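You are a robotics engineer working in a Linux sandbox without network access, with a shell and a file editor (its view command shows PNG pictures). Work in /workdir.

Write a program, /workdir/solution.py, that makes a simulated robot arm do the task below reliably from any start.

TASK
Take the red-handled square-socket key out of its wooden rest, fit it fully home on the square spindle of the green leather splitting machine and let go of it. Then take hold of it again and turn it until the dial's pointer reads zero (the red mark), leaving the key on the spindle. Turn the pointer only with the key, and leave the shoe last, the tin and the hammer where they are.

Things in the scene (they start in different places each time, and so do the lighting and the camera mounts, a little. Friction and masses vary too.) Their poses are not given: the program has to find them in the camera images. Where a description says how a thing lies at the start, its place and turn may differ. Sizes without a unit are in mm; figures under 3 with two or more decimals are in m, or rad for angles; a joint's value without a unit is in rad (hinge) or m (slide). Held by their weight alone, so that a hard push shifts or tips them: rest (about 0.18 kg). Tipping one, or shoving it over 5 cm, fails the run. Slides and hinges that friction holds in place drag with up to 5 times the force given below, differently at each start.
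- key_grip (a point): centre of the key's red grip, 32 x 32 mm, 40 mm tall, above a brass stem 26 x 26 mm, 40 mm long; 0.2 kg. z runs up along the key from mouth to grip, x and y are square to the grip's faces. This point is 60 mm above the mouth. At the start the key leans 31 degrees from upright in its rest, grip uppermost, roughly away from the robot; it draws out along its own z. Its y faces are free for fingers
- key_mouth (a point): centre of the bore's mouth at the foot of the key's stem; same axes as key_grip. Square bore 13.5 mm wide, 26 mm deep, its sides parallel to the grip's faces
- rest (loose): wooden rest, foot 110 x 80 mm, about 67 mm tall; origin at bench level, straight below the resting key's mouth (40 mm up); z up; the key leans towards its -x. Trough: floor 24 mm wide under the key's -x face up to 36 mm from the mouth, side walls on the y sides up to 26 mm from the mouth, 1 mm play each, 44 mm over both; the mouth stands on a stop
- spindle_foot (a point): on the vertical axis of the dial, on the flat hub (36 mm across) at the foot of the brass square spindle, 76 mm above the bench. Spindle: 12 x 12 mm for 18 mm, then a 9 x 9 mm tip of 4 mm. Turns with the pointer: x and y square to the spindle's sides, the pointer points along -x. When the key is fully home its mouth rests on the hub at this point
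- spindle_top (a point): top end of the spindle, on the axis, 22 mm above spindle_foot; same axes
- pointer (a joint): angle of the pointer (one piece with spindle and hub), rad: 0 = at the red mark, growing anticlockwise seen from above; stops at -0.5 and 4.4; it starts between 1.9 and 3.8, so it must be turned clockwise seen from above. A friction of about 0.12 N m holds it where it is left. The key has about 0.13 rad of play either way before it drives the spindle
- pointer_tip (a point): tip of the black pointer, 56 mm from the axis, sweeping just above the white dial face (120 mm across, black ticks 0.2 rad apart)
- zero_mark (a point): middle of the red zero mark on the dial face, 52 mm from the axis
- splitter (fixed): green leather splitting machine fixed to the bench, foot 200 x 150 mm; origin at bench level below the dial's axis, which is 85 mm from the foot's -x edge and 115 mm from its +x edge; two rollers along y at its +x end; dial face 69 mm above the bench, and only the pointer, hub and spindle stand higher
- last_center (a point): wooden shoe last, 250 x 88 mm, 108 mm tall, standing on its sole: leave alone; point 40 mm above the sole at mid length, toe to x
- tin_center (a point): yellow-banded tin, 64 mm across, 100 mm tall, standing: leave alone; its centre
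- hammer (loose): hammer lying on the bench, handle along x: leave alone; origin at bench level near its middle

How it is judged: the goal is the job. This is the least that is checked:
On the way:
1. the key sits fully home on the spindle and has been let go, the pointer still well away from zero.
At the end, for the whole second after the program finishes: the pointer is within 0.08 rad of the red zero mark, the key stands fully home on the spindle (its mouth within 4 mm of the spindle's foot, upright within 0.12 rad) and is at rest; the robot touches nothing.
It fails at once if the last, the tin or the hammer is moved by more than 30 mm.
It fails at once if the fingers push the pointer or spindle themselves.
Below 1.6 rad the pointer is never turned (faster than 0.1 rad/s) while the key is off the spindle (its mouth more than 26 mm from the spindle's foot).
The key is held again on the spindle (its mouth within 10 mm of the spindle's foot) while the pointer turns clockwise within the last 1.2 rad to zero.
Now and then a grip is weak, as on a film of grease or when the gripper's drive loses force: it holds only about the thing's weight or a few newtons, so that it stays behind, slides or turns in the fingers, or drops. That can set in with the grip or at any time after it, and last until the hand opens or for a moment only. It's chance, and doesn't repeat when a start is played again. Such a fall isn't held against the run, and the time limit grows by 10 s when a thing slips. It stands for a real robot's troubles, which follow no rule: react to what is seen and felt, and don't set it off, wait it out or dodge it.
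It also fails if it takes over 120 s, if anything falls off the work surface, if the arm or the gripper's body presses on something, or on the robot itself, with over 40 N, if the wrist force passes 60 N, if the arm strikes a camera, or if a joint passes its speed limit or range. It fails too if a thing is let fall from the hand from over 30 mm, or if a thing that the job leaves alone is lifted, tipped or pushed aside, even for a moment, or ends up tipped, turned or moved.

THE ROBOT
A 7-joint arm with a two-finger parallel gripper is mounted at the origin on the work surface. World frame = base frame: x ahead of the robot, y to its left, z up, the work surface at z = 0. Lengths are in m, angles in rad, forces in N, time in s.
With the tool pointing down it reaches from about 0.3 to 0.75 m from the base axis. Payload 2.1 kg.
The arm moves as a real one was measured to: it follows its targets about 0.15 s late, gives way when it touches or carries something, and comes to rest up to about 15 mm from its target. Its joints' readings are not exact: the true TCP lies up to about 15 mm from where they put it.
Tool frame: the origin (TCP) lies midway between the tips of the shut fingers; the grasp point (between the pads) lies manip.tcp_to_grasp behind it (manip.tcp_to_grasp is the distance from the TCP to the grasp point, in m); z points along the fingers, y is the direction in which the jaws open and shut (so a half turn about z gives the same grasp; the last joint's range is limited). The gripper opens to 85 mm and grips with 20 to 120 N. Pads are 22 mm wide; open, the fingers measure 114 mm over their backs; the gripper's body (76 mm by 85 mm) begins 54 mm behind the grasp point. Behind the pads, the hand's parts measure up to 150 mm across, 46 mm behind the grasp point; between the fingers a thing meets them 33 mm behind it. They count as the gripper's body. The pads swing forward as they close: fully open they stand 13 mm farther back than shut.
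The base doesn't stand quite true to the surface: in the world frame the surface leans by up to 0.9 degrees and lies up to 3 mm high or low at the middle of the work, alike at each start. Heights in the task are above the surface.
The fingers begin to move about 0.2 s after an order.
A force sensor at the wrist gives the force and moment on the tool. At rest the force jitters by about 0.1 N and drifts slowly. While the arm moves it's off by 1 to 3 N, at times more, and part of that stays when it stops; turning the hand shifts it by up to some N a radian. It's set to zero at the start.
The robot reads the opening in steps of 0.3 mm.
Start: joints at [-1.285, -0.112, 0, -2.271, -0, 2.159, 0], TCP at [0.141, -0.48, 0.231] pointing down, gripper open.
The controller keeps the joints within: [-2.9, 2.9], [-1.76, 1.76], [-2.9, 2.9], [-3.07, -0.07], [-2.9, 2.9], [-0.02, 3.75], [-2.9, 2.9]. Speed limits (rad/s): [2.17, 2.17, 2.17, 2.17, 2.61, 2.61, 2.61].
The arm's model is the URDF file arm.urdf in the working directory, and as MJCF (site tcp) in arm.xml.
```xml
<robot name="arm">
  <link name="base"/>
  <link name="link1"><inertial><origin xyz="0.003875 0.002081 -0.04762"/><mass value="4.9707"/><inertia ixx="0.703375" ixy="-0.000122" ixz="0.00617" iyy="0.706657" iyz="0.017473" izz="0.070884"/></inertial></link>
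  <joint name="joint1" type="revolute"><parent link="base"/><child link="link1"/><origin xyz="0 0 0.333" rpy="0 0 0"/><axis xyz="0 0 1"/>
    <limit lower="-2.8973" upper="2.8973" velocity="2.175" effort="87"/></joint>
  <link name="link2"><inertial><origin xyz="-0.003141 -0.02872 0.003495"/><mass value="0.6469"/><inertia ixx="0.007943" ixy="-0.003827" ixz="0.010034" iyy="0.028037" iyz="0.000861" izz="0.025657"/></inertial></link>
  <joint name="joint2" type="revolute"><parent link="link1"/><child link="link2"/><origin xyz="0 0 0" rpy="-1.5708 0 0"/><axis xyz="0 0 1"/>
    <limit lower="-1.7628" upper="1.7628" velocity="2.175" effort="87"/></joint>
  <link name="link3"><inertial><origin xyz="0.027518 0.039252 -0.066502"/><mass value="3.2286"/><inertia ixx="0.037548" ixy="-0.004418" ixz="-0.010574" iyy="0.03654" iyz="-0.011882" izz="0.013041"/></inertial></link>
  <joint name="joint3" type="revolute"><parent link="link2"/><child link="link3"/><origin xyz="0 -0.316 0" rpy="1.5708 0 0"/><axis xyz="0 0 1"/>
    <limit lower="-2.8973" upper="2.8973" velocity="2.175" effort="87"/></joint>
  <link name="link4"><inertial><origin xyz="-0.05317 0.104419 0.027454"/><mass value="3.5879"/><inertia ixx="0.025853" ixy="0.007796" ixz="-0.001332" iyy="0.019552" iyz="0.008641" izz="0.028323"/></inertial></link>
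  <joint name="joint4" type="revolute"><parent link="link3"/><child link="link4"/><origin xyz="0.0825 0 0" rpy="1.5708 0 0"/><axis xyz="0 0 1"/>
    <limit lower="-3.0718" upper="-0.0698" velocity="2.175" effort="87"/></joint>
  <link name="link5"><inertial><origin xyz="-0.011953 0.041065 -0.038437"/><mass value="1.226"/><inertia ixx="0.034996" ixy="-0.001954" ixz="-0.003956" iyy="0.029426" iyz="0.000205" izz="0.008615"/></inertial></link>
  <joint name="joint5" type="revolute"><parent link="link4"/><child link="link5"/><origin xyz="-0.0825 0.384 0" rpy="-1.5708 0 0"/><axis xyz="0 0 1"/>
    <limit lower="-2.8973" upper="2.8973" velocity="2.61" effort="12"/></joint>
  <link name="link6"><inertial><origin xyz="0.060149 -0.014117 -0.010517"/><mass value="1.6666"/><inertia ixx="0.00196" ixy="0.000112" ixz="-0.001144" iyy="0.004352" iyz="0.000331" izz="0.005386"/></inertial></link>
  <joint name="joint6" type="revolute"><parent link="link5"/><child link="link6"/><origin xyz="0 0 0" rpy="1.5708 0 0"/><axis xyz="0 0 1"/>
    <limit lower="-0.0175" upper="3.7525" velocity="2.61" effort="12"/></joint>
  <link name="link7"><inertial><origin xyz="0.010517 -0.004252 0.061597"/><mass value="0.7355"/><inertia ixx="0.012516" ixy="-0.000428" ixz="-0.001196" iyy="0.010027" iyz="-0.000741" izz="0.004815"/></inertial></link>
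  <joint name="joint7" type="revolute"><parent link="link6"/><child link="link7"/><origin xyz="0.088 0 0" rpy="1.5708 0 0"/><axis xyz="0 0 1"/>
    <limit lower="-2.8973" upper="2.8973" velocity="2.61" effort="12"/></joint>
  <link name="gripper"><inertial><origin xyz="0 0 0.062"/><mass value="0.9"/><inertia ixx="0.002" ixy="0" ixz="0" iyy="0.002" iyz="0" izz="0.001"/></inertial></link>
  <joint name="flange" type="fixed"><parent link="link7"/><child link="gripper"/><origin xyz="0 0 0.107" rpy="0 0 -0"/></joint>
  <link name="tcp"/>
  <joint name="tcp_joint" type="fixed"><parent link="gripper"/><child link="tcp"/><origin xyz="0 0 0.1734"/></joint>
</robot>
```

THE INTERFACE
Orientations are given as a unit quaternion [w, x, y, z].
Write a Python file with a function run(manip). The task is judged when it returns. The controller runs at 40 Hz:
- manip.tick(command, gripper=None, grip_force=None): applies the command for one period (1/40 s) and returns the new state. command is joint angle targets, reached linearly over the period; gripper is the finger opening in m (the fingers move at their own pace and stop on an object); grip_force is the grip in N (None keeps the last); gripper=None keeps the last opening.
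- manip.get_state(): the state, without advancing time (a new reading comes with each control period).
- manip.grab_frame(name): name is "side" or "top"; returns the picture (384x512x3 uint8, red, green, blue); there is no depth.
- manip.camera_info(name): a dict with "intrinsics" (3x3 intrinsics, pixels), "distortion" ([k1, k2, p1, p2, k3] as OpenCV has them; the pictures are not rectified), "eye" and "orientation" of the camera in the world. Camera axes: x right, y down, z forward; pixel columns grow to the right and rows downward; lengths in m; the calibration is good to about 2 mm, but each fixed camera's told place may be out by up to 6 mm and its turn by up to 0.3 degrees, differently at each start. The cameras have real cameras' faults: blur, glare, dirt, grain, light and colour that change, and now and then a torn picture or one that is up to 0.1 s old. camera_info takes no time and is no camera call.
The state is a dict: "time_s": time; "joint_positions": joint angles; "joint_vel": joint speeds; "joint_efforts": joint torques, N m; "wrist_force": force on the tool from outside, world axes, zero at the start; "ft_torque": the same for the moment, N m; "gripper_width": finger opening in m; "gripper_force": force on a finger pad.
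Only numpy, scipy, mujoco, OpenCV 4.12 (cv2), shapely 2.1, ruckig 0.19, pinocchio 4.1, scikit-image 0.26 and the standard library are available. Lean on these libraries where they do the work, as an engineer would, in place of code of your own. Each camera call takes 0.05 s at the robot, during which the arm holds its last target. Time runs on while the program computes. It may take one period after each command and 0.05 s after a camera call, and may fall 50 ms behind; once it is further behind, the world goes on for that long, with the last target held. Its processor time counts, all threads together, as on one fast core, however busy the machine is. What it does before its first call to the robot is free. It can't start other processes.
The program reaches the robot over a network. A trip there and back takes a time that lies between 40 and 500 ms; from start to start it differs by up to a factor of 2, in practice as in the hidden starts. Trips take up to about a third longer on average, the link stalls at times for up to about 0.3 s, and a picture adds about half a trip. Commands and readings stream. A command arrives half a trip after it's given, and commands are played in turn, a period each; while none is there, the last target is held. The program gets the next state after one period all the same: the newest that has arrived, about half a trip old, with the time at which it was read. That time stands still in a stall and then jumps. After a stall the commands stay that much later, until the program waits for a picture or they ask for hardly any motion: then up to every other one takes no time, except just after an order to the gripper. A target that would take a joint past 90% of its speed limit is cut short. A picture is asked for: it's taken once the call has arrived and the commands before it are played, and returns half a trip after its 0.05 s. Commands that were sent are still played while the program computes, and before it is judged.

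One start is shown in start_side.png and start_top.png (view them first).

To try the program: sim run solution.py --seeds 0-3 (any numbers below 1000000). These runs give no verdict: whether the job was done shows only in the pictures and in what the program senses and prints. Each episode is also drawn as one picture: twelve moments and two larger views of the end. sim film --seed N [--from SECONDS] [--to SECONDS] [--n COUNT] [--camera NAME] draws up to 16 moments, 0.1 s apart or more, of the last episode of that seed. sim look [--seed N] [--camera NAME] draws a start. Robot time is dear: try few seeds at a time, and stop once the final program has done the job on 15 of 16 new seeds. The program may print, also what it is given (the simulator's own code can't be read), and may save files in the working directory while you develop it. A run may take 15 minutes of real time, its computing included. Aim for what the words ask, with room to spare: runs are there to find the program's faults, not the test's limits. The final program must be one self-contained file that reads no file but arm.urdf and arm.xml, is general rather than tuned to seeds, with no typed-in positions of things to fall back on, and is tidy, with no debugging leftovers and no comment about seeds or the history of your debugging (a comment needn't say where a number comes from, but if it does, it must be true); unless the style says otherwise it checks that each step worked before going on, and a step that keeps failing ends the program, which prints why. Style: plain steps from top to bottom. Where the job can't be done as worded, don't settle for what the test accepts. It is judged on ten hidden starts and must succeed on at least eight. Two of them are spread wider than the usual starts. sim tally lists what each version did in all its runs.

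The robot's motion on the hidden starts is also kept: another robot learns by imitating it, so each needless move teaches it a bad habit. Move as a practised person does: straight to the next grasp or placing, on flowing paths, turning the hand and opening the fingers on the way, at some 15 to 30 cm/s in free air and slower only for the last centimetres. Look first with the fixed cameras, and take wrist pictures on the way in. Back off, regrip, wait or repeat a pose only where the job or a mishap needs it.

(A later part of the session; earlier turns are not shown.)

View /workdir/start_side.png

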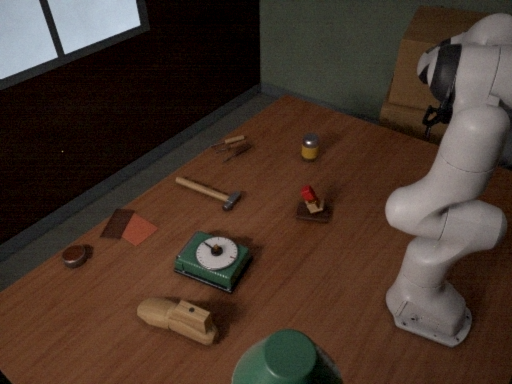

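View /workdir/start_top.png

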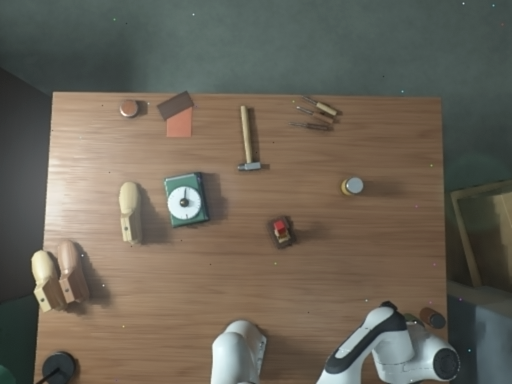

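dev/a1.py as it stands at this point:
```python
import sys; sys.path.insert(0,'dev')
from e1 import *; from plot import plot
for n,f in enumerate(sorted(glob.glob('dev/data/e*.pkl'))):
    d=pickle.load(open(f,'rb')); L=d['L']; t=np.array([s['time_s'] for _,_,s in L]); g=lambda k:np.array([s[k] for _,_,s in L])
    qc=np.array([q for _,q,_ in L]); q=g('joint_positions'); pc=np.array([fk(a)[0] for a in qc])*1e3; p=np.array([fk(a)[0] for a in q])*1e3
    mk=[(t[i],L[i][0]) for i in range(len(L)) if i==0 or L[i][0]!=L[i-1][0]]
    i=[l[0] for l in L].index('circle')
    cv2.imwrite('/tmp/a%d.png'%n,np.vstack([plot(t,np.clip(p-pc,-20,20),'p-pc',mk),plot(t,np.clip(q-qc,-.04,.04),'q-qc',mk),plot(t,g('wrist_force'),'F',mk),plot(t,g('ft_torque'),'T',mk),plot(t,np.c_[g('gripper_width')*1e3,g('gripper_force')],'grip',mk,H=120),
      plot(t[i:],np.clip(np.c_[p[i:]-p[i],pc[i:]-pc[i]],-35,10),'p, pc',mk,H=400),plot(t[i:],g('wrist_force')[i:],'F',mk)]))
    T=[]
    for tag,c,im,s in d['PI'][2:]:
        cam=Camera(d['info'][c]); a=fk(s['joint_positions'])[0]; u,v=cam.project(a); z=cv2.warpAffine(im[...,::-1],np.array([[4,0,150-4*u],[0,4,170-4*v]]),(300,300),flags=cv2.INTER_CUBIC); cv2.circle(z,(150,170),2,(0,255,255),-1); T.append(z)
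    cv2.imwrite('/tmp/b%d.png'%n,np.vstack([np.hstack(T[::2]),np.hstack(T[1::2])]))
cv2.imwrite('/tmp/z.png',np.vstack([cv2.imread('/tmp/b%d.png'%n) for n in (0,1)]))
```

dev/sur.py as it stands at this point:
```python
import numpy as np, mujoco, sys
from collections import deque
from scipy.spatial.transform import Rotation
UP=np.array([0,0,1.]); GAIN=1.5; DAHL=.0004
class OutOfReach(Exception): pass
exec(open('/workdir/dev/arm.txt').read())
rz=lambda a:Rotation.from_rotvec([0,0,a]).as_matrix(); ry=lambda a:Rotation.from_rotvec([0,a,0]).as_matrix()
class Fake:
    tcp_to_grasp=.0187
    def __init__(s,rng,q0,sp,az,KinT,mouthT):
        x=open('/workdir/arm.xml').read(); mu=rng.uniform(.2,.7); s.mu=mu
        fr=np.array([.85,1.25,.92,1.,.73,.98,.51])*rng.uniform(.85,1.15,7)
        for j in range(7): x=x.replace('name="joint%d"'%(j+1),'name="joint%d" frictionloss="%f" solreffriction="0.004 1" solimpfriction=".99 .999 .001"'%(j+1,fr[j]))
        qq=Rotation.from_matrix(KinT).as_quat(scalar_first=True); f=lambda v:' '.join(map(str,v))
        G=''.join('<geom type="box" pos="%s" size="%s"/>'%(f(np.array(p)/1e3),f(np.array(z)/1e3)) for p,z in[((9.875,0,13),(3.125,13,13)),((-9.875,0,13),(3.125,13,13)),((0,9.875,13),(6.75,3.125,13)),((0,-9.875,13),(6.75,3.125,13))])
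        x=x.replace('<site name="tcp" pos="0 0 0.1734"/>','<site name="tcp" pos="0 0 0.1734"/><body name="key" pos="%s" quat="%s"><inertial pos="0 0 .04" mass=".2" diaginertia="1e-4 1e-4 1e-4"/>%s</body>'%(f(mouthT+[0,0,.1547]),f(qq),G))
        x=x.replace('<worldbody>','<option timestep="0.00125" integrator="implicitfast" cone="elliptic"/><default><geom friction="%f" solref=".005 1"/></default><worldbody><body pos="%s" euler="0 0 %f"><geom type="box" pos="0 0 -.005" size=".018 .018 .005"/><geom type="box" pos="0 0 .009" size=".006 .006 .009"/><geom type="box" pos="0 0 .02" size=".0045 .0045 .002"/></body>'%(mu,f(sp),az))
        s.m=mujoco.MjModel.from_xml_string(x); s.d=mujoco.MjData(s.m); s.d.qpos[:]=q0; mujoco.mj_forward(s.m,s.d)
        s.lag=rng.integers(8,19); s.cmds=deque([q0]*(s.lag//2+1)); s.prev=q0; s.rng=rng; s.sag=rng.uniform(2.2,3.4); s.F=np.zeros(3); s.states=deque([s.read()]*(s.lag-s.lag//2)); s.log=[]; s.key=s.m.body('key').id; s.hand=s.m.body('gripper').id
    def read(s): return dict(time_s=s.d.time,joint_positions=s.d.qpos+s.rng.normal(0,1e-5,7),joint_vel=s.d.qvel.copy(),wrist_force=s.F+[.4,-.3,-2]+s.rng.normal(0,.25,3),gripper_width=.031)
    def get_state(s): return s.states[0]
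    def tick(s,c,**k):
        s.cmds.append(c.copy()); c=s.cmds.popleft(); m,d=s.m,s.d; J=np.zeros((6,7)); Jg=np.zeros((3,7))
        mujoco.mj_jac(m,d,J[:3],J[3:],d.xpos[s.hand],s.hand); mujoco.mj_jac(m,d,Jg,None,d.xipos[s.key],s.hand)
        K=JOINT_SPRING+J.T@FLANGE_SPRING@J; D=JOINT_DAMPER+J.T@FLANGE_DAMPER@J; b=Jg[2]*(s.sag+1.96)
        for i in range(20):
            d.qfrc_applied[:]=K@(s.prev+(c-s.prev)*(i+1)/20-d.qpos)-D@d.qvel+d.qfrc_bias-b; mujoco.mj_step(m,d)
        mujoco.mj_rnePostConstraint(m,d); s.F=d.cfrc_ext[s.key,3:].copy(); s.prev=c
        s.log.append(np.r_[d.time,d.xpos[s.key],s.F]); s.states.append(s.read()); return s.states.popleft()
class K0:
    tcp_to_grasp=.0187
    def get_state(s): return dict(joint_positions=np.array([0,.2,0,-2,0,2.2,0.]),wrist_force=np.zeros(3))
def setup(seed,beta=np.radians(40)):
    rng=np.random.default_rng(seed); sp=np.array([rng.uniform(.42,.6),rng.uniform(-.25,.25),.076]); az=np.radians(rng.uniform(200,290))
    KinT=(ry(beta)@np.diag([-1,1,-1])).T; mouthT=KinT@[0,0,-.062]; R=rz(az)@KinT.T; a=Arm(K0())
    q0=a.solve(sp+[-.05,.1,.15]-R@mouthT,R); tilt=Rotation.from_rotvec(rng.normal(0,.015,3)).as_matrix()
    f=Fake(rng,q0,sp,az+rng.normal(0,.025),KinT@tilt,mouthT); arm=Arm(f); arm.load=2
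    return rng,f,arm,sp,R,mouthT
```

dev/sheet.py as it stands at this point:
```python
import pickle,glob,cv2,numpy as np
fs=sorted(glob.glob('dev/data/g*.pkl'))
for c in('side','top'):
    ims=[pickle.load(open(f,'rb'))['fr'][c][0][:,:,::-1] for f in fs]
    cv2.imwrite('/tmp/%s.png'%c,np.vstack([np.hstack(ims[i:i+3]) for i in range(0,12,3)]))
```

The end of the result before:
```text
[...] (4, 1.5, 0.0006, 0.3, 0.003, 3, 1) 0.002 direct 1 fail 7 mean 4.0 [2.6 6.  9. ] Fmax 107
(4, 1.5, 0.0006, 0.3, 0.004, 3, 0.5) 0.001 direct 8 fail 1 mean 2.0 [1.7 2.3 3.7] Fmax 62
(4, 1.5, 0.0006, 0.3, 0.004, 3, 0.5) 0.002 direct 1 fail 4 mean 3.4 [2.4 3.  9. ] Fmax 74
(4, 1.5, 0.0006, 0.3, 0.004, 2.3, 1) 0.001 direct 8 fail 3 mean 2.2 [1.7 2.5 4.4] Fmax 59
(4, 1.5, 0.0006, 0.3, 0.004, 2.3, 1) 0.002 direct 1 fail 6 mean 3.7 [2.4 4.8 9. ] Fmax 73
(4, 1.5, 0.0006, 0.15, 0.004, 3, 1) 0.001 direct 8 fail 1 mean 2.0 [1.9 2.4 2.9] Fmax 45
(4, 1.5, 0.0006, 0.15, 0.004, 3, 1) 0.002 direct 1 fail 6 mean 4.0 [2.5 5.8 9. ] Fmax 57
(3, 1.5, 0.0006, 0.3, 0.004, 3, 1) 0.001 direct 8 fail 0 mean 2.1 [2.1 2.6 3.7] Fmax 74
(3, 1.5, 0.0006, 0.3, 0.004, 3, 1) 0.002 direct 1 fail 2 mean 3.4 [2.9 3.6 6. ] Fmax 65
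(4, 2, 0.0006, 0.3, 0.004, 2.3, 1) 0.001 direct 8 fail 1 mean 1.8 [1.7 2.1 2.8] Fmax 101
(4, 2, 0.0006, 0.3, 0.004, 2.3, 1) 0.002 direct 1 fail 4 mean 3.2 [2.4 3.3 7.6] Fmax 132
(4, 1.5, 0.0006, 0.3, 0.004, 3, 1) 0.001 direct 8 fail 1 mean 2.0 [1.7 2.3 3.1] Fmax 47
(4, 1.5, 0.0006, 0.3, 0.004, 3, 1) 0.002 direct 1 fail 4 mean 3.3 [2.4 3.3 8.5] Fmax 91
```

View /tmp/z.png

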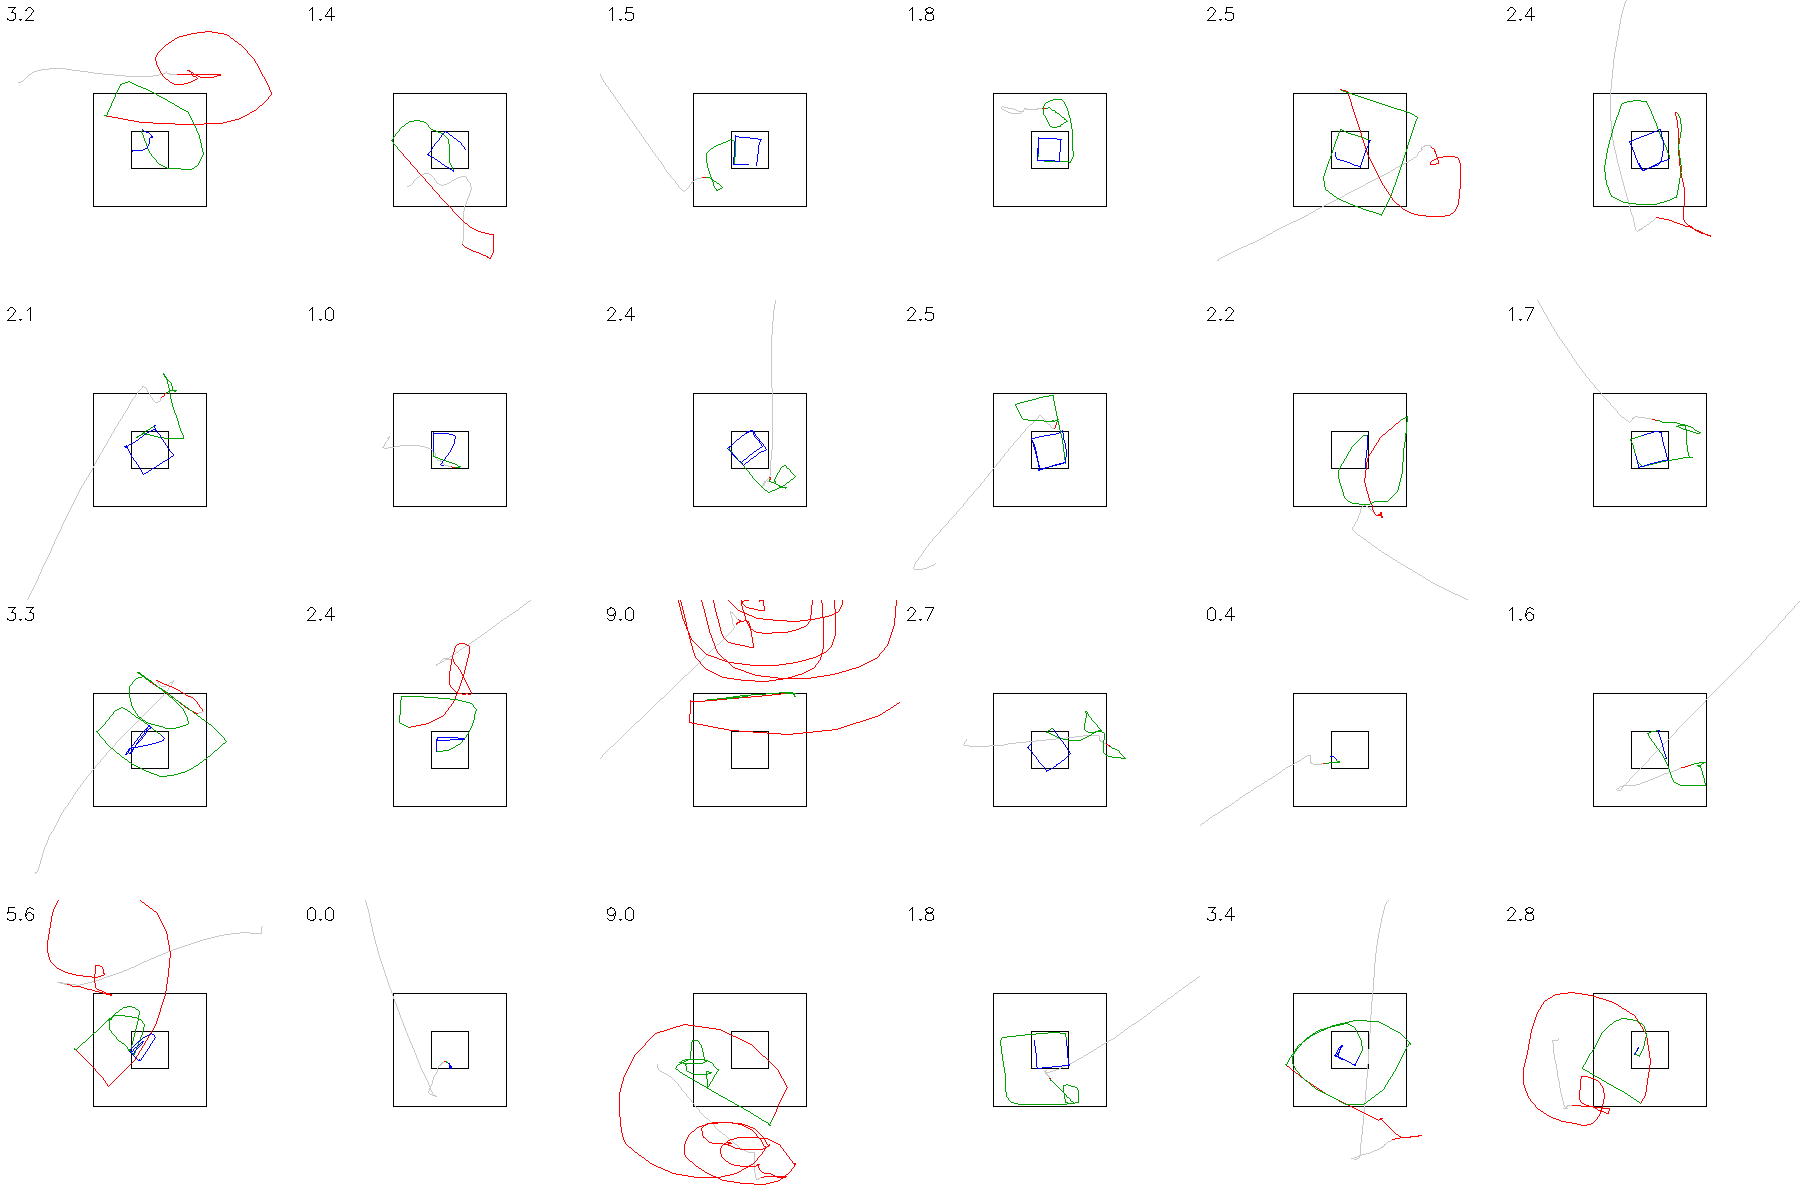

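```bash
cd /workdir; cat > dev/head.txt <<'E'
"""Fit the square-socket key on the splitter's spindle, then turn the pointer to zero with it.

Things are located by fitting simple solid models to the two fixed cameras' pictures. Neither the
cameras nor the joint readings are exact, so the hand is measured against the key before the grasp,
and the key against the spindle before the fit. The last millimetre is found by touch.
"""
import copy
from collections import deque
from dataclasses import dataclass

import cv2
import mujoco
import numpy as np
from scipy.ndimage import gaussian_filter1d
from scipy.spatial.transform import Rotation

UP = np.array([0.0, 0.0, 1.0])
QUARTER = np.pi / 2
REST_LEAN = np.radians(31)
GRIP_FROM_MOUTH = 0.060
DIAL_HEIGHT = 0.069
HUB_HEIGHT = 0.076
SPINDLE_LENGTH = 0.022
KEY_PLAY = 0.135
KEY_WEIGHT = 2.0


class Mishap(Exception):
    """A step did not work out."""


class OutOfReach(Mishap):
    """No joint angles give the wanted pose."""


def rot_y(angle):
    return Rotation.from_rotvec([0, angle, 0]).as_matrix()


def rot_z(angle):
    return Rotation.from_rotvec([0, 0, angle]).as_matrix()


def wrap(angle, period=2 * np.pi):
    return (angle + period / 2) % period - period / 2


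def unit(vector):
    return vector / np.linalg.norm(vector)


E
cat > dev/vis.txt <<'E'
# ---------------------------------------------------------------- shapes
# Sizes are given in mm. A solid is an array of convex faces; a model lists solids back to front.

def box(x, y, z):
    corners = np.array([[a, b, c] for a in x for b in y for c in z]) / 1000
    return corners[[[0, 1, 3, 2], [4, 6, 7, 5], [0, 4, 5, 1], [2, 3, 7, 6], [0, 2, 6, 4], [1, 5, 7, 3]]]


def disc(radius, z):
    a = np.linspace(0, 2 * np.pi, 24, endpoint=False)
    return np.stack([radius * np.cos(a), radius * np.sin(a), np.full(24, z)], -1)[None] / 1000


def stripe(start, end, z):
    return np.array([[[start, -1.5, z], [end, -1.5, z], [end, 1.5, z], [start, 1.5, z]]]) / 1000


def link(start, end, thickness, width):
    """A bar between two (y, z) points of the tool frame."""
    along = np.subtract(end, start)
    bar = box((-width / 2, width / 2), (0, np.hypot(*along)), (-thickness / 2, thickness / 2))
    turn = Rotation.from_rotvec([np.arctan2(along[1], along[0]), 0, 0]).as_matrix()
    return bar @ turn.T + np.r_[0, start] / 1000


def place(solids, p, R):
    return [solid @ R.T + p for solid in solids]


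STEM = box((-13, 13), (-13, 13), (0, 40))
GRIP = box((-16, 16), (-16, 16), (40, 80))
REST_FOOT = box((-63, 47), (-40, 40), (0, 12))
REST_STOP = box((-22, 24), (-22, 22), (-8, 0))
REST_WALLS = [box((-21, 12), (-22, -14), (0, 26)), box((-21, 12), (14, 22), (0, 26))]
SPLITTER = [box((-85, 115), (-75, 75), (0, 10)), box((-78, 106), (-67, 67), (10, 66)), stripe(0, 0.1, 66)][:2]
DIAL = [disc(60.8, 66.5), disc(60.8, 69)]
HUB = [disc(17.7, 71.5), disc(17.0, 76)]
ZERO_MARK = stripe(45, 59, 69.3)
POINTER = stripe(15, 56, 73)
SPINDLE = [box((-6, 6), (-6, 6), (76, 94)), box((-4.5, 4.5), (-4.5, 4.5), (94, 98))]
# Balls (link, x, y, z, radius) that cover the arm where it may hide things from a camera.
ARM_BALLS = np.array([
    [3, 0, 0, -120, 70], [3, 40, 20, -40, 70], [4, 0, 0, 0, 95], [4, -82, 100, 0, 68],
    [5, 0, 0, -260, 60], [5, 0, 10, -200, 60], [5, 0, 50, -150, 50], [5, 0, 78, -100, 45],
    [5, 0, 80, -50, 48], [5, 0, 75, 0, 55], [5, 0, 20, 0, 56], [6, 45, 0, 0, 52], [6, 88, 40, 0, 52],
    [6, 88, -20, 0, 52], [7, 0, 0, 75, 48], [7, 35, 55, 80, 30], [7, 55, 35, 80, 30], [8, 0, 0, 20, 42],
    [8, 0, 0, 62, 42]])


def key_model(mouth, K, eye):
    solids = place([STEM, GRIP], mouth, K)
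    return solids if (eye - mouth) @ K[:, 2] > 0.04 else solids[::-1]


def rest_model(mouth, yaw, eye):
    K = rot_z(yaw) @ rot_y(-REST_LEAN)
    far, near = REST_WALLS if (eye - mouth) @ K[:, 1] > 0 else REST_WALLS[::-1]
    return (place([REST_FOOT], mouth - 0.04 * UP, rot_z(yaw))
            + place([REST_STOP, far, STEM, near, GRIP], mouth, K))


def dial_model(xy, zero, pointer):
    """The angles are headings in the world."""
    base = np.r_[xy, 0]
    return (place(DIAL + [ZERO_MARK], base, rot_z(zero))
            + place([HUB[0], POINTER, HUB[1]] + SPINDLE, base, rot_z(pointer)))


def finger_models(p, R, width, eye):
    """The far and the near finger of a hand whose grasp point is at (p, R)."""
    y = 500 * width
    swing = np.arcsin((y - 4.9) / 57.1)
    z = 57.1 * np.cos(swing) - 56.9
    crank = 0.59 - swing
    knuckle = (30.6 + 31.8 * np.cos(crank), -89 + 31.8 * np.sin(crank))
    finger = [link((y + 4, z - 19), (y + 4, z + 18.7), 8, 22),
              link((y + 24, z - 32), (y + 7, z - 8), 13, 20),
              link((12.7, -82.5), (y + 8, z - 26), 9, 36),
              link(knuckle, (y + 25, z - 30), 12, 26),
              link((30, -89), knuckle, 12, 14)]
    pair = [place(finger, p, R @ rot_z(np.pi)), place(finger, p, R)]
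    return pair if (eye - p) @ R[:, 1] > 0 else pair[::-1]


# ---------------------------------------------------------------- fitting shapes to pictures

class Camera:
    def __init__(self, info):
        self.focal = np.diag(info["intrinsics"])[:2]
        self.centre = np.array(info["intrinsics"])[:2, 2]
        self.radial = np.array(info["distortion"])[[0, 1, 4]]
        self.eye = np.array(info["eye"], float)
        self.R = Rotation.from_quat(info["orientation"], scalar_first=True).as_matrix()

    def project(self, points):
        local = (points - self.eye) @ self.R
        flat = local[..., :2] / local[..., 2:]
        r2 = (flat ** 2).sum(-1, keepdims=True)
        k1, k2, k3 = self.radial
        return flat * (1 + r2 * (k1 + r2 * (k2 + r2 * k3))) * self.focal + self.centre

    def sample(self, picture, points):
        """The picture's values where a 2-d array of world points falls."""
        uv = self.project(points).astype(np.float32)
        return cv2.remap(picture, uv[..., 0], uv[..., 1], cv2.INTER_LINEAR, borderMode=cv2.BORDER_REPLICATE)

    def shifted(self, offset):
        camera = copy.copy(self)
        camera.eye = self.eye + offset
        return camera


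class Patch:
    """A round piece of a picture. A model is compared with it in whatever colours suit it best.

    Each face of a solid takes a colour of its own; solids grouped in a list share one. What lies
    behind the model is a colour ramp, plus the same place in an earlier picture if one is given.
    """

    def __init__(self, camera, picture, centre, radius, earlier=None, hiding_balls=()):
        self.camera = camera
        uv, r = self.circle(centre, radius)
        mask = cv2.circle(np.zeros(picture.shape[:2], np.uint8), np.int32(uv.round()), round(r), 1, -1)
        for ball in hiding_balls:
            at, size = self.circle(ball[:3], ball[3])
            cv2.circle(mask, np.int32(at.round()), round(size), 0, -1)
        v, u = np.nonzero(mask)
        self.size = len(u)
        if self.size < 40:
            raise Mishap("the view is blocked")
        self.pixels = np.float32([u, v, np.ones_like(u)])
        self.rgb = self.normalised(picture[v, u])
        self.backdrop = np.vstack([np.ones(self.size), (self.pixels[:2] - uv[:, None]) / r])
        if earlier is not None:
            self.backdrop = np.vstack([self.backdrop, self.normalised(earlier[v, u]).T])
        self.weight = np.ones(self.size)

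    def circle(self, centre, radius):
        depth = (centre - self.camera.eye) @ self.camera.R[:, 2]
        return self.camera.project(centre), radius * self.camera.focal[0] / depth

    @staticmethod
    def normalised(rgb):
        return (rgb - rgb.mean(0)) / (rgb.std(0).mean() + 1.0)

    def cover(self, solid):
        """How much of each pixel each visible face covers, with slightly blurred edges."""
        corner = self.camera.project(solid)
        edge = np.roll(corner, -1, 1) - corner
        normal = edge[..., ::-1] * [1, -1] / (np.linalg.norm(edge, axis=-1, keepdims=True) + 1e-9)
        facing = (corner * edge[..., ::-1] * [1, -1]).sum((1, 2)) < 0
        lines = np.concatenate([normal, -(normal * corner).sum(-1, keepdims=True)], -1)[facing]
        outside = 0.5 - 0.5 * np.tanh(np.float32(lines / 0.9) @ self.pixels)
        if solid.shape[1] == 4:
            return np.maximum(1 - outside[:, :2] - outside[:, 2:], 0).prod(1)
        return 1 - outside.max(1)

    def paint(self, model):
        free, layers = np.ones(self.size), []
        for part in reversed(model):
            if isinstance(part, list):
                faces = 1 - np.prod([1 - np.minimum(self.cover(s).sum(0), 1) for s in part], axis=0)[None]
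            else:
                faces = self.cover(part)
            total = faces.sum(0)
            layers.append(faces * (free / np.maximum(total, 1)))
            free = free * np.maximum(1 - total, 0)
        A = np.vstack(layers + [free * self.backdrop])
        weighted = A * self.weight
        return A.T @ np.linalg.solve(weighted @ A.T + 0.02 * np.eye(len(A)), weighted @ self.rgb)

    def misfit(self, model):
        """The share of the patch's contrast that the model leaves unexplained."""
        return np.mean((self.paint(model) - self.rgb) ** 2)

    def reweigh(self, model):
        """Give little weight to pixels that the model cannot explain, such as glints and shadows."""
        error = ((self.paint(model) - self.rgb) ** 2).sum(1)
        typical = np.median(error) + 0.004
        self.weight = 1 / (1 + error / (6 * typical))
        self.noise = 2.5 * np.sqrt(np.average(error, weights=self.weight) / 3 + 0.002)

    def residual(self, model):
        return ((self.paint(model) - self.rgb) * np.sqrt(self.weight)[:, None]).ravel() / self.noise


def fit(patches, model, guess, spread, rounds=8):
    """Parameters x for which model(x, eye) matches the patches, and their standard errors.

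    The guess counts as a measurement too, good to about its spread.
    """
    x, spread = np.array(guess, float), np.array(spread, float)
    step = np.where(spread < 0.02, 2e-4, 4e-3)      # spreads under 0.02 are lengths, others angles

    def residual(x):
        return np.concatenate([p.residual(model(x, p.camera.eye)) for p in patches] + [(x - guess) / spread])

    for _ in range(rounds):
        for patch in patches:
            patch.reweigh(model(x, patch.camera.eye))
        r = residual(x)
        J = np.array([residual(x + d) - r for d in np.diag(step)]).T
        covariance = np.linalg.inv(J.T @ J)
        move = -1.3 * covariance @ J.T @ r
        x += step * move / max(1, abs(move).max() / 15)
        if abs(move).max() < 0.4:
            break
    return x, step * np.sqrt(np.diag(covariance))


def bench_grid(height, pitch):
    x, y = np.meshgrid(np.arange(0.15, 0.9, pitch), np.arange(-0.6, 0.6, pitch), indexing="ij")
    return np.stack([x, y, np.full_like(x, height)], -1)


def redness(picture):
    """High on patches of pure red of the grip's size, low on wood, brass and leather."""
    soft = cv2.GaussianBlur(picture, (0, 0), 1.0)
    red = (soft @ np.float32([1, -2, 1])) / (soft.mean(-1) + 0.3 * soft.mean() + 5)
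    return cv2.GaussianBlur(red, (0, 0), 2.5) - cv2.GaussianBlur(red, (0, 0), 8)


def find_grip(cameras, pictures, heights):
    """Roughly where the key's grip is: the point that looks red to both cameras."""
    maps = [redness(picture) for picture in pictures]
    grid = np.concatenate([bench_grid(height, 0.004) for height in heights])
    seen = [np.maximum(camera.sample(red, grid), 0) for camera, red in zip(cameras, maps)]
    score = np.sqrt(seen[0] * seen[1])
    if score.max() < 0.15:
        raise Mishap("the key is not to be seen")
    return grid.reshape(-1, 3)[score.argmax()]


def find_dial(cameras, pictures):
    """Roughly where each camera sees the dial: a white ring around a dark hub."""
    grid = bench_grid(DIAL_HEIGHT, 0.003)
    r = 3 * np.hypot(*np.mgrid[-22:23, -22:23])
    ring = np.float32((r > 19) & (r < 60))
    scores = [cv2.matchTemplate(camera.sample(picture[..., 2].copy(), grid), ring, cv2.TM_CCOEFF_NORMED)
              for camera, picture in zip(cameras, pictures)]
    near = [cv2.dilate(score, np.ones((9, 9))) for score in scores]
    both = np.minimum(*near)
    if both.max() < 0.55:
        raise Mishap("the dial is not to be seen")
    i, j = np.unravel_index(both.argmax(), both.shape)
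    close = np.hypot(*(np.indices(both.shape) - np.reshape([i, j], (2, 1, 1)))) < 13
    return [grid[22:-22, 22:-22].reshape(-1, 3)[(score * close).argmax()] for score in scores]


HEADINGS = np.arange(0, 2 * np.pi, 0.02)


def pointer_evidence(camera, picture, xy):
    """For each heading, how clearly a thin dark line runs out from the hub."""
    rays = np.stack([np.cos(HEADINGS), np.sin(HEADINGS), 0 * HEADINGS], -1)
    points = np.r_[xy, POINTER[0, 0, 2]] + rays[:, None] * np.arange(0.028, 0.052, 0.002)[:, None]
    shade = np.median(camera.sample(picture, points).sum(-1), axis=1)
    line = gaussian_filter1d(shade, 8, mode="wrap") - gaussian_filter1d(shade, 1.5, mode="wrap")
    return line / (np.median(shade) + 1)


def agree(cameras, places):
    """The mean of the places that the cameras see, and the cameras shifted to see it there."""
    mean = np.mean(places, axis=0)
    return mean, [camera.shifted(mean - at) for camera, at in zip(cameras, places)]


@dataclass
class Dial:
    foot: np.ndarray    # of the spindle
    zero: float         # heading of the red mark
    pointer: float      # heading of the pointer: zero plus the reading
    cameras: list
    pictures: list      # taken with the arm out of the way


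@dataclass
class Key:
    grip: np.ndarray
    yaw: float          # it leans away from this heading
    lean: float
    cameras: list
    pictures: list


def locate_dial(cameras, pictures):
    views = list(zip(cameras, pictures))
    patches, centres = [], []
    for (camera, picture), rough in zip(views, find_dial(cameras, pictures)):
        patches.append(Patch(camera, picture, rough, 0.069))
        centres.append(fit(patches[-1:], lambda x, eye: place(DIAL[1:] + HUB[1:], np.r_[x, 0], np.eye(3)),
                           rough[:2], [0.005] * 2, rounds=3)[0])
    pointer = HEADINGS[np.argmax(sum(pointer_evidence(*view, xy) for view, xy in zip(views, centres)))]

    # The red mark lies on the machine's long axis, and the outline shows that in any light.
    def body(xy, zero):
        return place(SPLITTER + DIAL[1:] + HUB[1:], np.r_[xy, 0], rot_z(zero + np.pi))

    outlines = [Patch(*view, np.r_[xy, 0.05], 0.13) for view, xy in zip(views, centres)]
    zeros = pointer - np.arange(1.6, 4.2, 0.17)
    zero = min(zeros, key=lambda a: sum(p.misfit(body(xy, a)) for p, xy in zip(outlines, centres)))
    zeros = [fit([p], lambda x, eye: body(xy, x[0]), [zero], [0.2])[0][0] for p, xy in zip(outlines, centres)]
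    fits = [fit([p], lambda x, eye: dial_model(x[:2], *x[2:]), np.r_[xy, np.mean(zeros), pointer],
                [0.003, 0.003, 0.05, 0.1]) for p, xy in zip(patches, centres)]
    found, errors = np.array(fits).transpose(1, 0, 2)
    DEBUG('dial', zeros, found, errors)
    if np.ptp(zeros) > 0.1 or np.ptp(found[:, 3]) > 0.12:
        raise Mishap("the cameras disagree about the dial")
    foot, cameras = agree(cameras, [np.r_[xy, HUB_HEIGHT] for xy in found[:, :2]])
    return Dial(foot, np.mean(zeros), np.average(found[:, 3], weights=1 / (errors[:, 3] ** 2 + 1e-4)),
                cameras, pictures)


def locate_resting_key(cameras, pictures, rough):
    def mouth(x):
        return np.r_[x[:2], 0.04] + rot_z(x[2])[:, 0] * GRIP_FROM_MOUTH * np.sin(REST_LEAN)

    def model(x, eye):
        return rest_model(mouth(x), x[2], eye)

    height = 0.04 + GRIP_FROM_MOUTH * np.cos(REST_LEAN)
    patches = [Patch(camera, picture, rough - 0.04 * UP, 0.085) for camera, picture in zip(cameras, pictures)]
    towards_robot = np.arctan2(-rough[1], -rough[0])
    guess = min((np.r_[rough[:2], towards_robot + a] for a in np.arange(-1.6, 1.61, 0.2)),
                key=lambda x: sum(p.misfit(model(x, p.camera.eye)) for p in patches))
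    found = np.array([fit([patch], model, guess, [0.008, 0.008, 0.2], rounds=12)[0] for patch in patches])
    DEBUG('rest', found - guess, [p.misfit(model(x, p.camera.eye)) for p, x in zip(patches, found)])
    if np.ptp(found[:, 2]) > 0.25 or np.ptp(found[:, :2], axis=0).max() > 0.012:
        raise Mishap("the cameras disagree about the key")
    grip, cameras = agree(cameras, [np.r_[xy, height] for xy in found[:, :2]])
    return Key(grip, found[:, 2].mean(), REST_LEAN, cameras, pictures)


def locate_hand(camera, picture, earlier, p, R, width, spread=0.008):
    """Where a camera sees the grasp point of the open hand; nothing is learnt along its ray."""
    across = np.linalg.svd((p - camera.eye)[None])[2][1:]
    patch = Patch(camera, picture, p - 0.02 * R[:, 2], 0.088, earlier)

    def model(x, eye):
        at = p + x @ across
        far, near = finger_models(at, R, width, eye)
        return [far + near + place([box((-31, 31), (-38, 38), (-155, -62))], at, R)]

    offsets = np.mgrid[-2:3, -2:3].reshape(2, -1).T * spread
    guess = min(offsets, key=lambda x: patch.misfit(model(x, camera.eye)))
    x, error = fit([patch], model, guess, [spread] * 2)
    DEBUG('hand', x, error, patch.misfit(model(x, camera.eye)), show=[(patch, model(x, camera.eye))])
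    return p + x @ across


E
cat > dev/t1.py <<'E'
import sys,time,pickle,glob; sys.path.insert(0,'dev')
SH=[]
def DEBUG(n,*a,show=()):
    print('  ',n,*[np.round(np.array(x),4).tolist() for x in a]); SH.extend(showp(*s) for s in show)
def showp(s,model,n=240):
    u,v=s.pixels[:2].astype(int); u=u-u.min(); v=v-v.min(); o=[]; lo,hi=np.percentile(s.rgb+[1,0,-.5],[0,99.5]); w=max(u.max(),v.max())+1
    for c in (s.rgb,s.paint(model)):
        im=np.zeros((w,w,3)); im[v,u]=(c+[1,0,-.5]-lo)*255/(hi-lo); o.append(cv2.resize(np.clip(im[...,::-1],0,255).astype('u1'),(n,n),interpolation=cv2.INTER_CUBIC))
    return np.hstack(o)
def sheet(n=4,f='/tmp/z.png'):
    while len(SH)%n: SH.append(SH[0]*0)
    cv2.imwrite(f,np.vstack([np.hstack(SH[i:i+n]) for i in range(0,len(SH),n)])); SH.clear()
exec(open('dev/head.txt').read()+open('dev/vis.txt').read()+open('dev/arm.txt').read())
class K0:
    tcp_to_grasp=.0187
    def get_state(s): return dict(joint_positions=np.array([0,.2,0,-2,0,2.2,0.]),wrist_force=np.zeros(3))
arm=Arm(K0()); N=('side','top')
if __name__=='__main__':
  for f in sorted(glob.glob('dev/data/g*.pkl')):
    d=pickle.load(open(f,'rb')); cams=[Camera(d['info'][c]) for c in N]; pics=[np.float32(d['fr'][c][0]) for c in N]; t=time.time()
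    dial=locate_dial(cams,pics); t1=time.time(); key=locate_resting_key(dial.cameras,pics,find_grip(dial.cameras,pics,[.091])); print('%.2f %.2f'%(t1-t,time.time()-t1))
  B=[]
  for f in sorted(glob.glob('dev/data/e*.pkl')):
    d=pickle.load(open(f,'rb')); cams=[Camera(d['info'][c]) for c in N]; P=d['PI']
    for tag,c,im,s in P[2:]:
        p,R=arm.pose(s['joint_positions']); cam=cams[N.index(c)]
        if c=='side' and tag in('hover','at'): t=time.time(); locate_hand(cam,np.float32(im),np.float32(P[0][2]),p,R,.085); print(time.time()-t)
        if tag in('hover','over'):
            z=cv2.resize(im[...,::-1],None,fx=2,fy=2)
            for b in ARM_BALLS:
                c3=arm.data.xpos[b[0]]+arm.data.xmat[b[0]].reshape(3,3)@b[1:4]/1e3; cv2.circle(z,np.int32(cam.project(c3)*2),int(2e-3*b[4]*cam.focal[0]/((c3-cam.eye)@cam.R[:,2])),(0,255,255))
            u,v=np.int32(cam.project(p+[0,0,.2])*2); B.append(cv2.getRectSubPix(z,(450,450),(int(u),int(v))))
  sheet(2); cv2.imwrite('/tmp/z1.png',np.vstack([np.hstack(B[:4]),np.hstack(B[4:])]))
E
OMP_NUM_THREADS=1 python dev/t1.py
```

View /tmp/z.png

View /tmp/z1.png

```text
   dial [-2.4009, -2.4693] [[0.5416, -0.1177, -2.4652, 0.9647], [0.5379, -0.1098, -2.4769, 0.926]] [[0.0002, 0.0002, 0.0127, 0.0074], [0.0001, 0.0001, 0.0052, 0.0044]]
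   rest [[0.0012, 0.0018, 0.0875], [0.0021, 0.0002, 0.0716]] [0.304, 0.1978]
0.31 0.22
   dial [2.8334, 2.8847] [[0.4412, 0.2096, 2.8472, 4.7864], [0.4517, 0.2085, 2.8347, 4.8017]] [[0.0001, 0.0001, 0.0059, 0.0036], [0.0001, 0.0001, 0.0106, 0.0046]]
   rest [[-0.0032, 0.006, 0.1661], [-0.0007, 0.0004, 0.1524]] [0.1523, 0.2673]
0.20 0.15
   dial [2.6854, 2.7013] [[0.6001, 0.1962, 2.6842, 5.8394], [0.5993, 0.1939, 2.6878, 5.8066]] [[0.0001, 0.0001, 0.0069, 0.0041], [0.0001, 0.0001, 0.0075, 0.0047]]
   rest [[0.0009, 0.0009, 0.042], [0.0004, -0.0009, -0.0259]] [0.1227, 0.2525]
0.17 0.13
   dial [2.7808, 2.7802] [[0.5441, 0.1114, 2.7994, 6.1488], [0.5494, 0.1111, 2.7772, 6.124]] [[0.0001, 0.0001, 0.0062, 0.0043], [0.0001, 0.0001, 0.0079, 0.0055]]
   rest [[0.0011, -0.002, -0.0542], [0.0002, -0.001, -0.0948]] [0.1176, 0.1467]
0.18 0.17
   dial [3.2087, 3.2061] [[0.5382, -0.0801, 3.2294, 6.1887], [0.5369, -0.0804, 3.2045, 6.1673]] [[0.0002, 0.0002, 0.012, 0.0072], [0.0001, 0.0001, 0.0085, 0.0049]]
   rest [[0.0017, -0.0003, -0.1076], [0.0009, -0.0018, -0.0818]] [0.2656, 0.2503]
0.15 0.22
   dial [-3.6044, -3.5962] [[0.4962, -0.1923, -3.6083, 0.1322], [0.4957, -0.1961, -3.6131, 0.1221]] [[0.0003, 0.0003, 0.0372, 0.0558], [0.0001, 0.0001, 0.0065, 0.0046]]
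   rest [[-0.0005, -0.0018, 0.054], [0.0008, -0.0004, 0.0586]] [0.2517, 0.1433]
0.22 0.17
   dial [2.6434, 2.6361] [[0.5507, -0.0427, 2.6516, 5.3834], [0.5519, -0.0491, 2.6445, 5.3734]] [[0.0002, 0.0002, 0.0151, 0.0108], [0.0001, 0.0001, 0.0055, 0.0036]]
   rest [[-0.0007, 0.0014, -0.0288], [-0.0016, 0.0004, -0.0268]] [0.2497, 0.1925]
0.15 0.16
   dial [3.294, 3.2962] [[0.5697, 0.1678, 3.3038, 5.5443], [0.5717, 0.1716, 3.2991, 5.538]] [[0.0001, 0.0001, 0.0098, 0.0061], [0.0001, 0.0001, 0.0076, 0.0048]]
   rest [[0.0008, -0.0001, 0.0837], [-0.0006, 0.0003, 0.069]] [0.3162, 0.2371]
0.15 0.12
   dial [-3.1397, -3.1294] [[0.5123, 0.2533, -3.1228, 0.612], [0.5066, 0.2509, -3.143, 0.6004]] [[0.0001, 0.0001, 0.0042, 0.004], [0.0001, 0.0001, 0.0073, 0.0048]]
   rest [[-0.0008, 0.0004, -0.0326], [0.0012, 0.0021, -0.0272]] [0.0695, 0.2506]
0.21 0.13
   dial [-2.9799, -2.9714] [[0.5303, -0.047, -2.9369, 0.495], [0.5425, -0.0637, -2.977, 0.5024]] [[0.0001, 0.0002, 0.0127, 0.0083], [0.0001, 0.0001, 0.0096, 0.0057]]
   rest [[0.0026, -0.0041, 0.0173], [0.0013, 0.0023, 0.012]] [0.2014, 0.1604]
0.16 0.18
   dial [2.87, 2.9061] [[0.4056, 0.2652, 2.8745, 5.2888], [0.3911, 0.2673, 2.8711, 5.2684]] [[0.0001, 0.0001, 0.0052, 0.0033], [0.0001, 0.0001, 0.0132, 0.0052]]
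   rest [[0.0026, 0.0013, 0.1647], [0.0028, 0.0006, 0.1227]] [0.0791, 0.1563]
0.19 0.20
   dial [2.8551, 2.8503] [[0.5142, -0.2072, 2.9003, 5.7025], [0.5203, -0.2212, 2.8565, 5.7119]] [[0.0001, 0.0002, 0.012, 0.0066], [0.0001, 0.0001, 0.0064, 0.0039]]
   rest [[-0.0005, -0.0012, 0.02], [0.0001, 0.0019, 0.0524]] [0.3127, 0.2272]
0.20 0.19
   hand [0.0053, -0.0042] [0.0002, 0.0002] 0.3788
0.13301539421081543
   hand [0.0048, -0.0053] [0.0002, 0.0003] 0.6566
0.09365320205688477
   hand [-0.005, -0.0081] [0.0001, 0.0001] 0.324
0.171478271484375
   hand [-0.0031, -0.0109] [0.0002, 0.0003] 0.3705
0.1661825180053711
```

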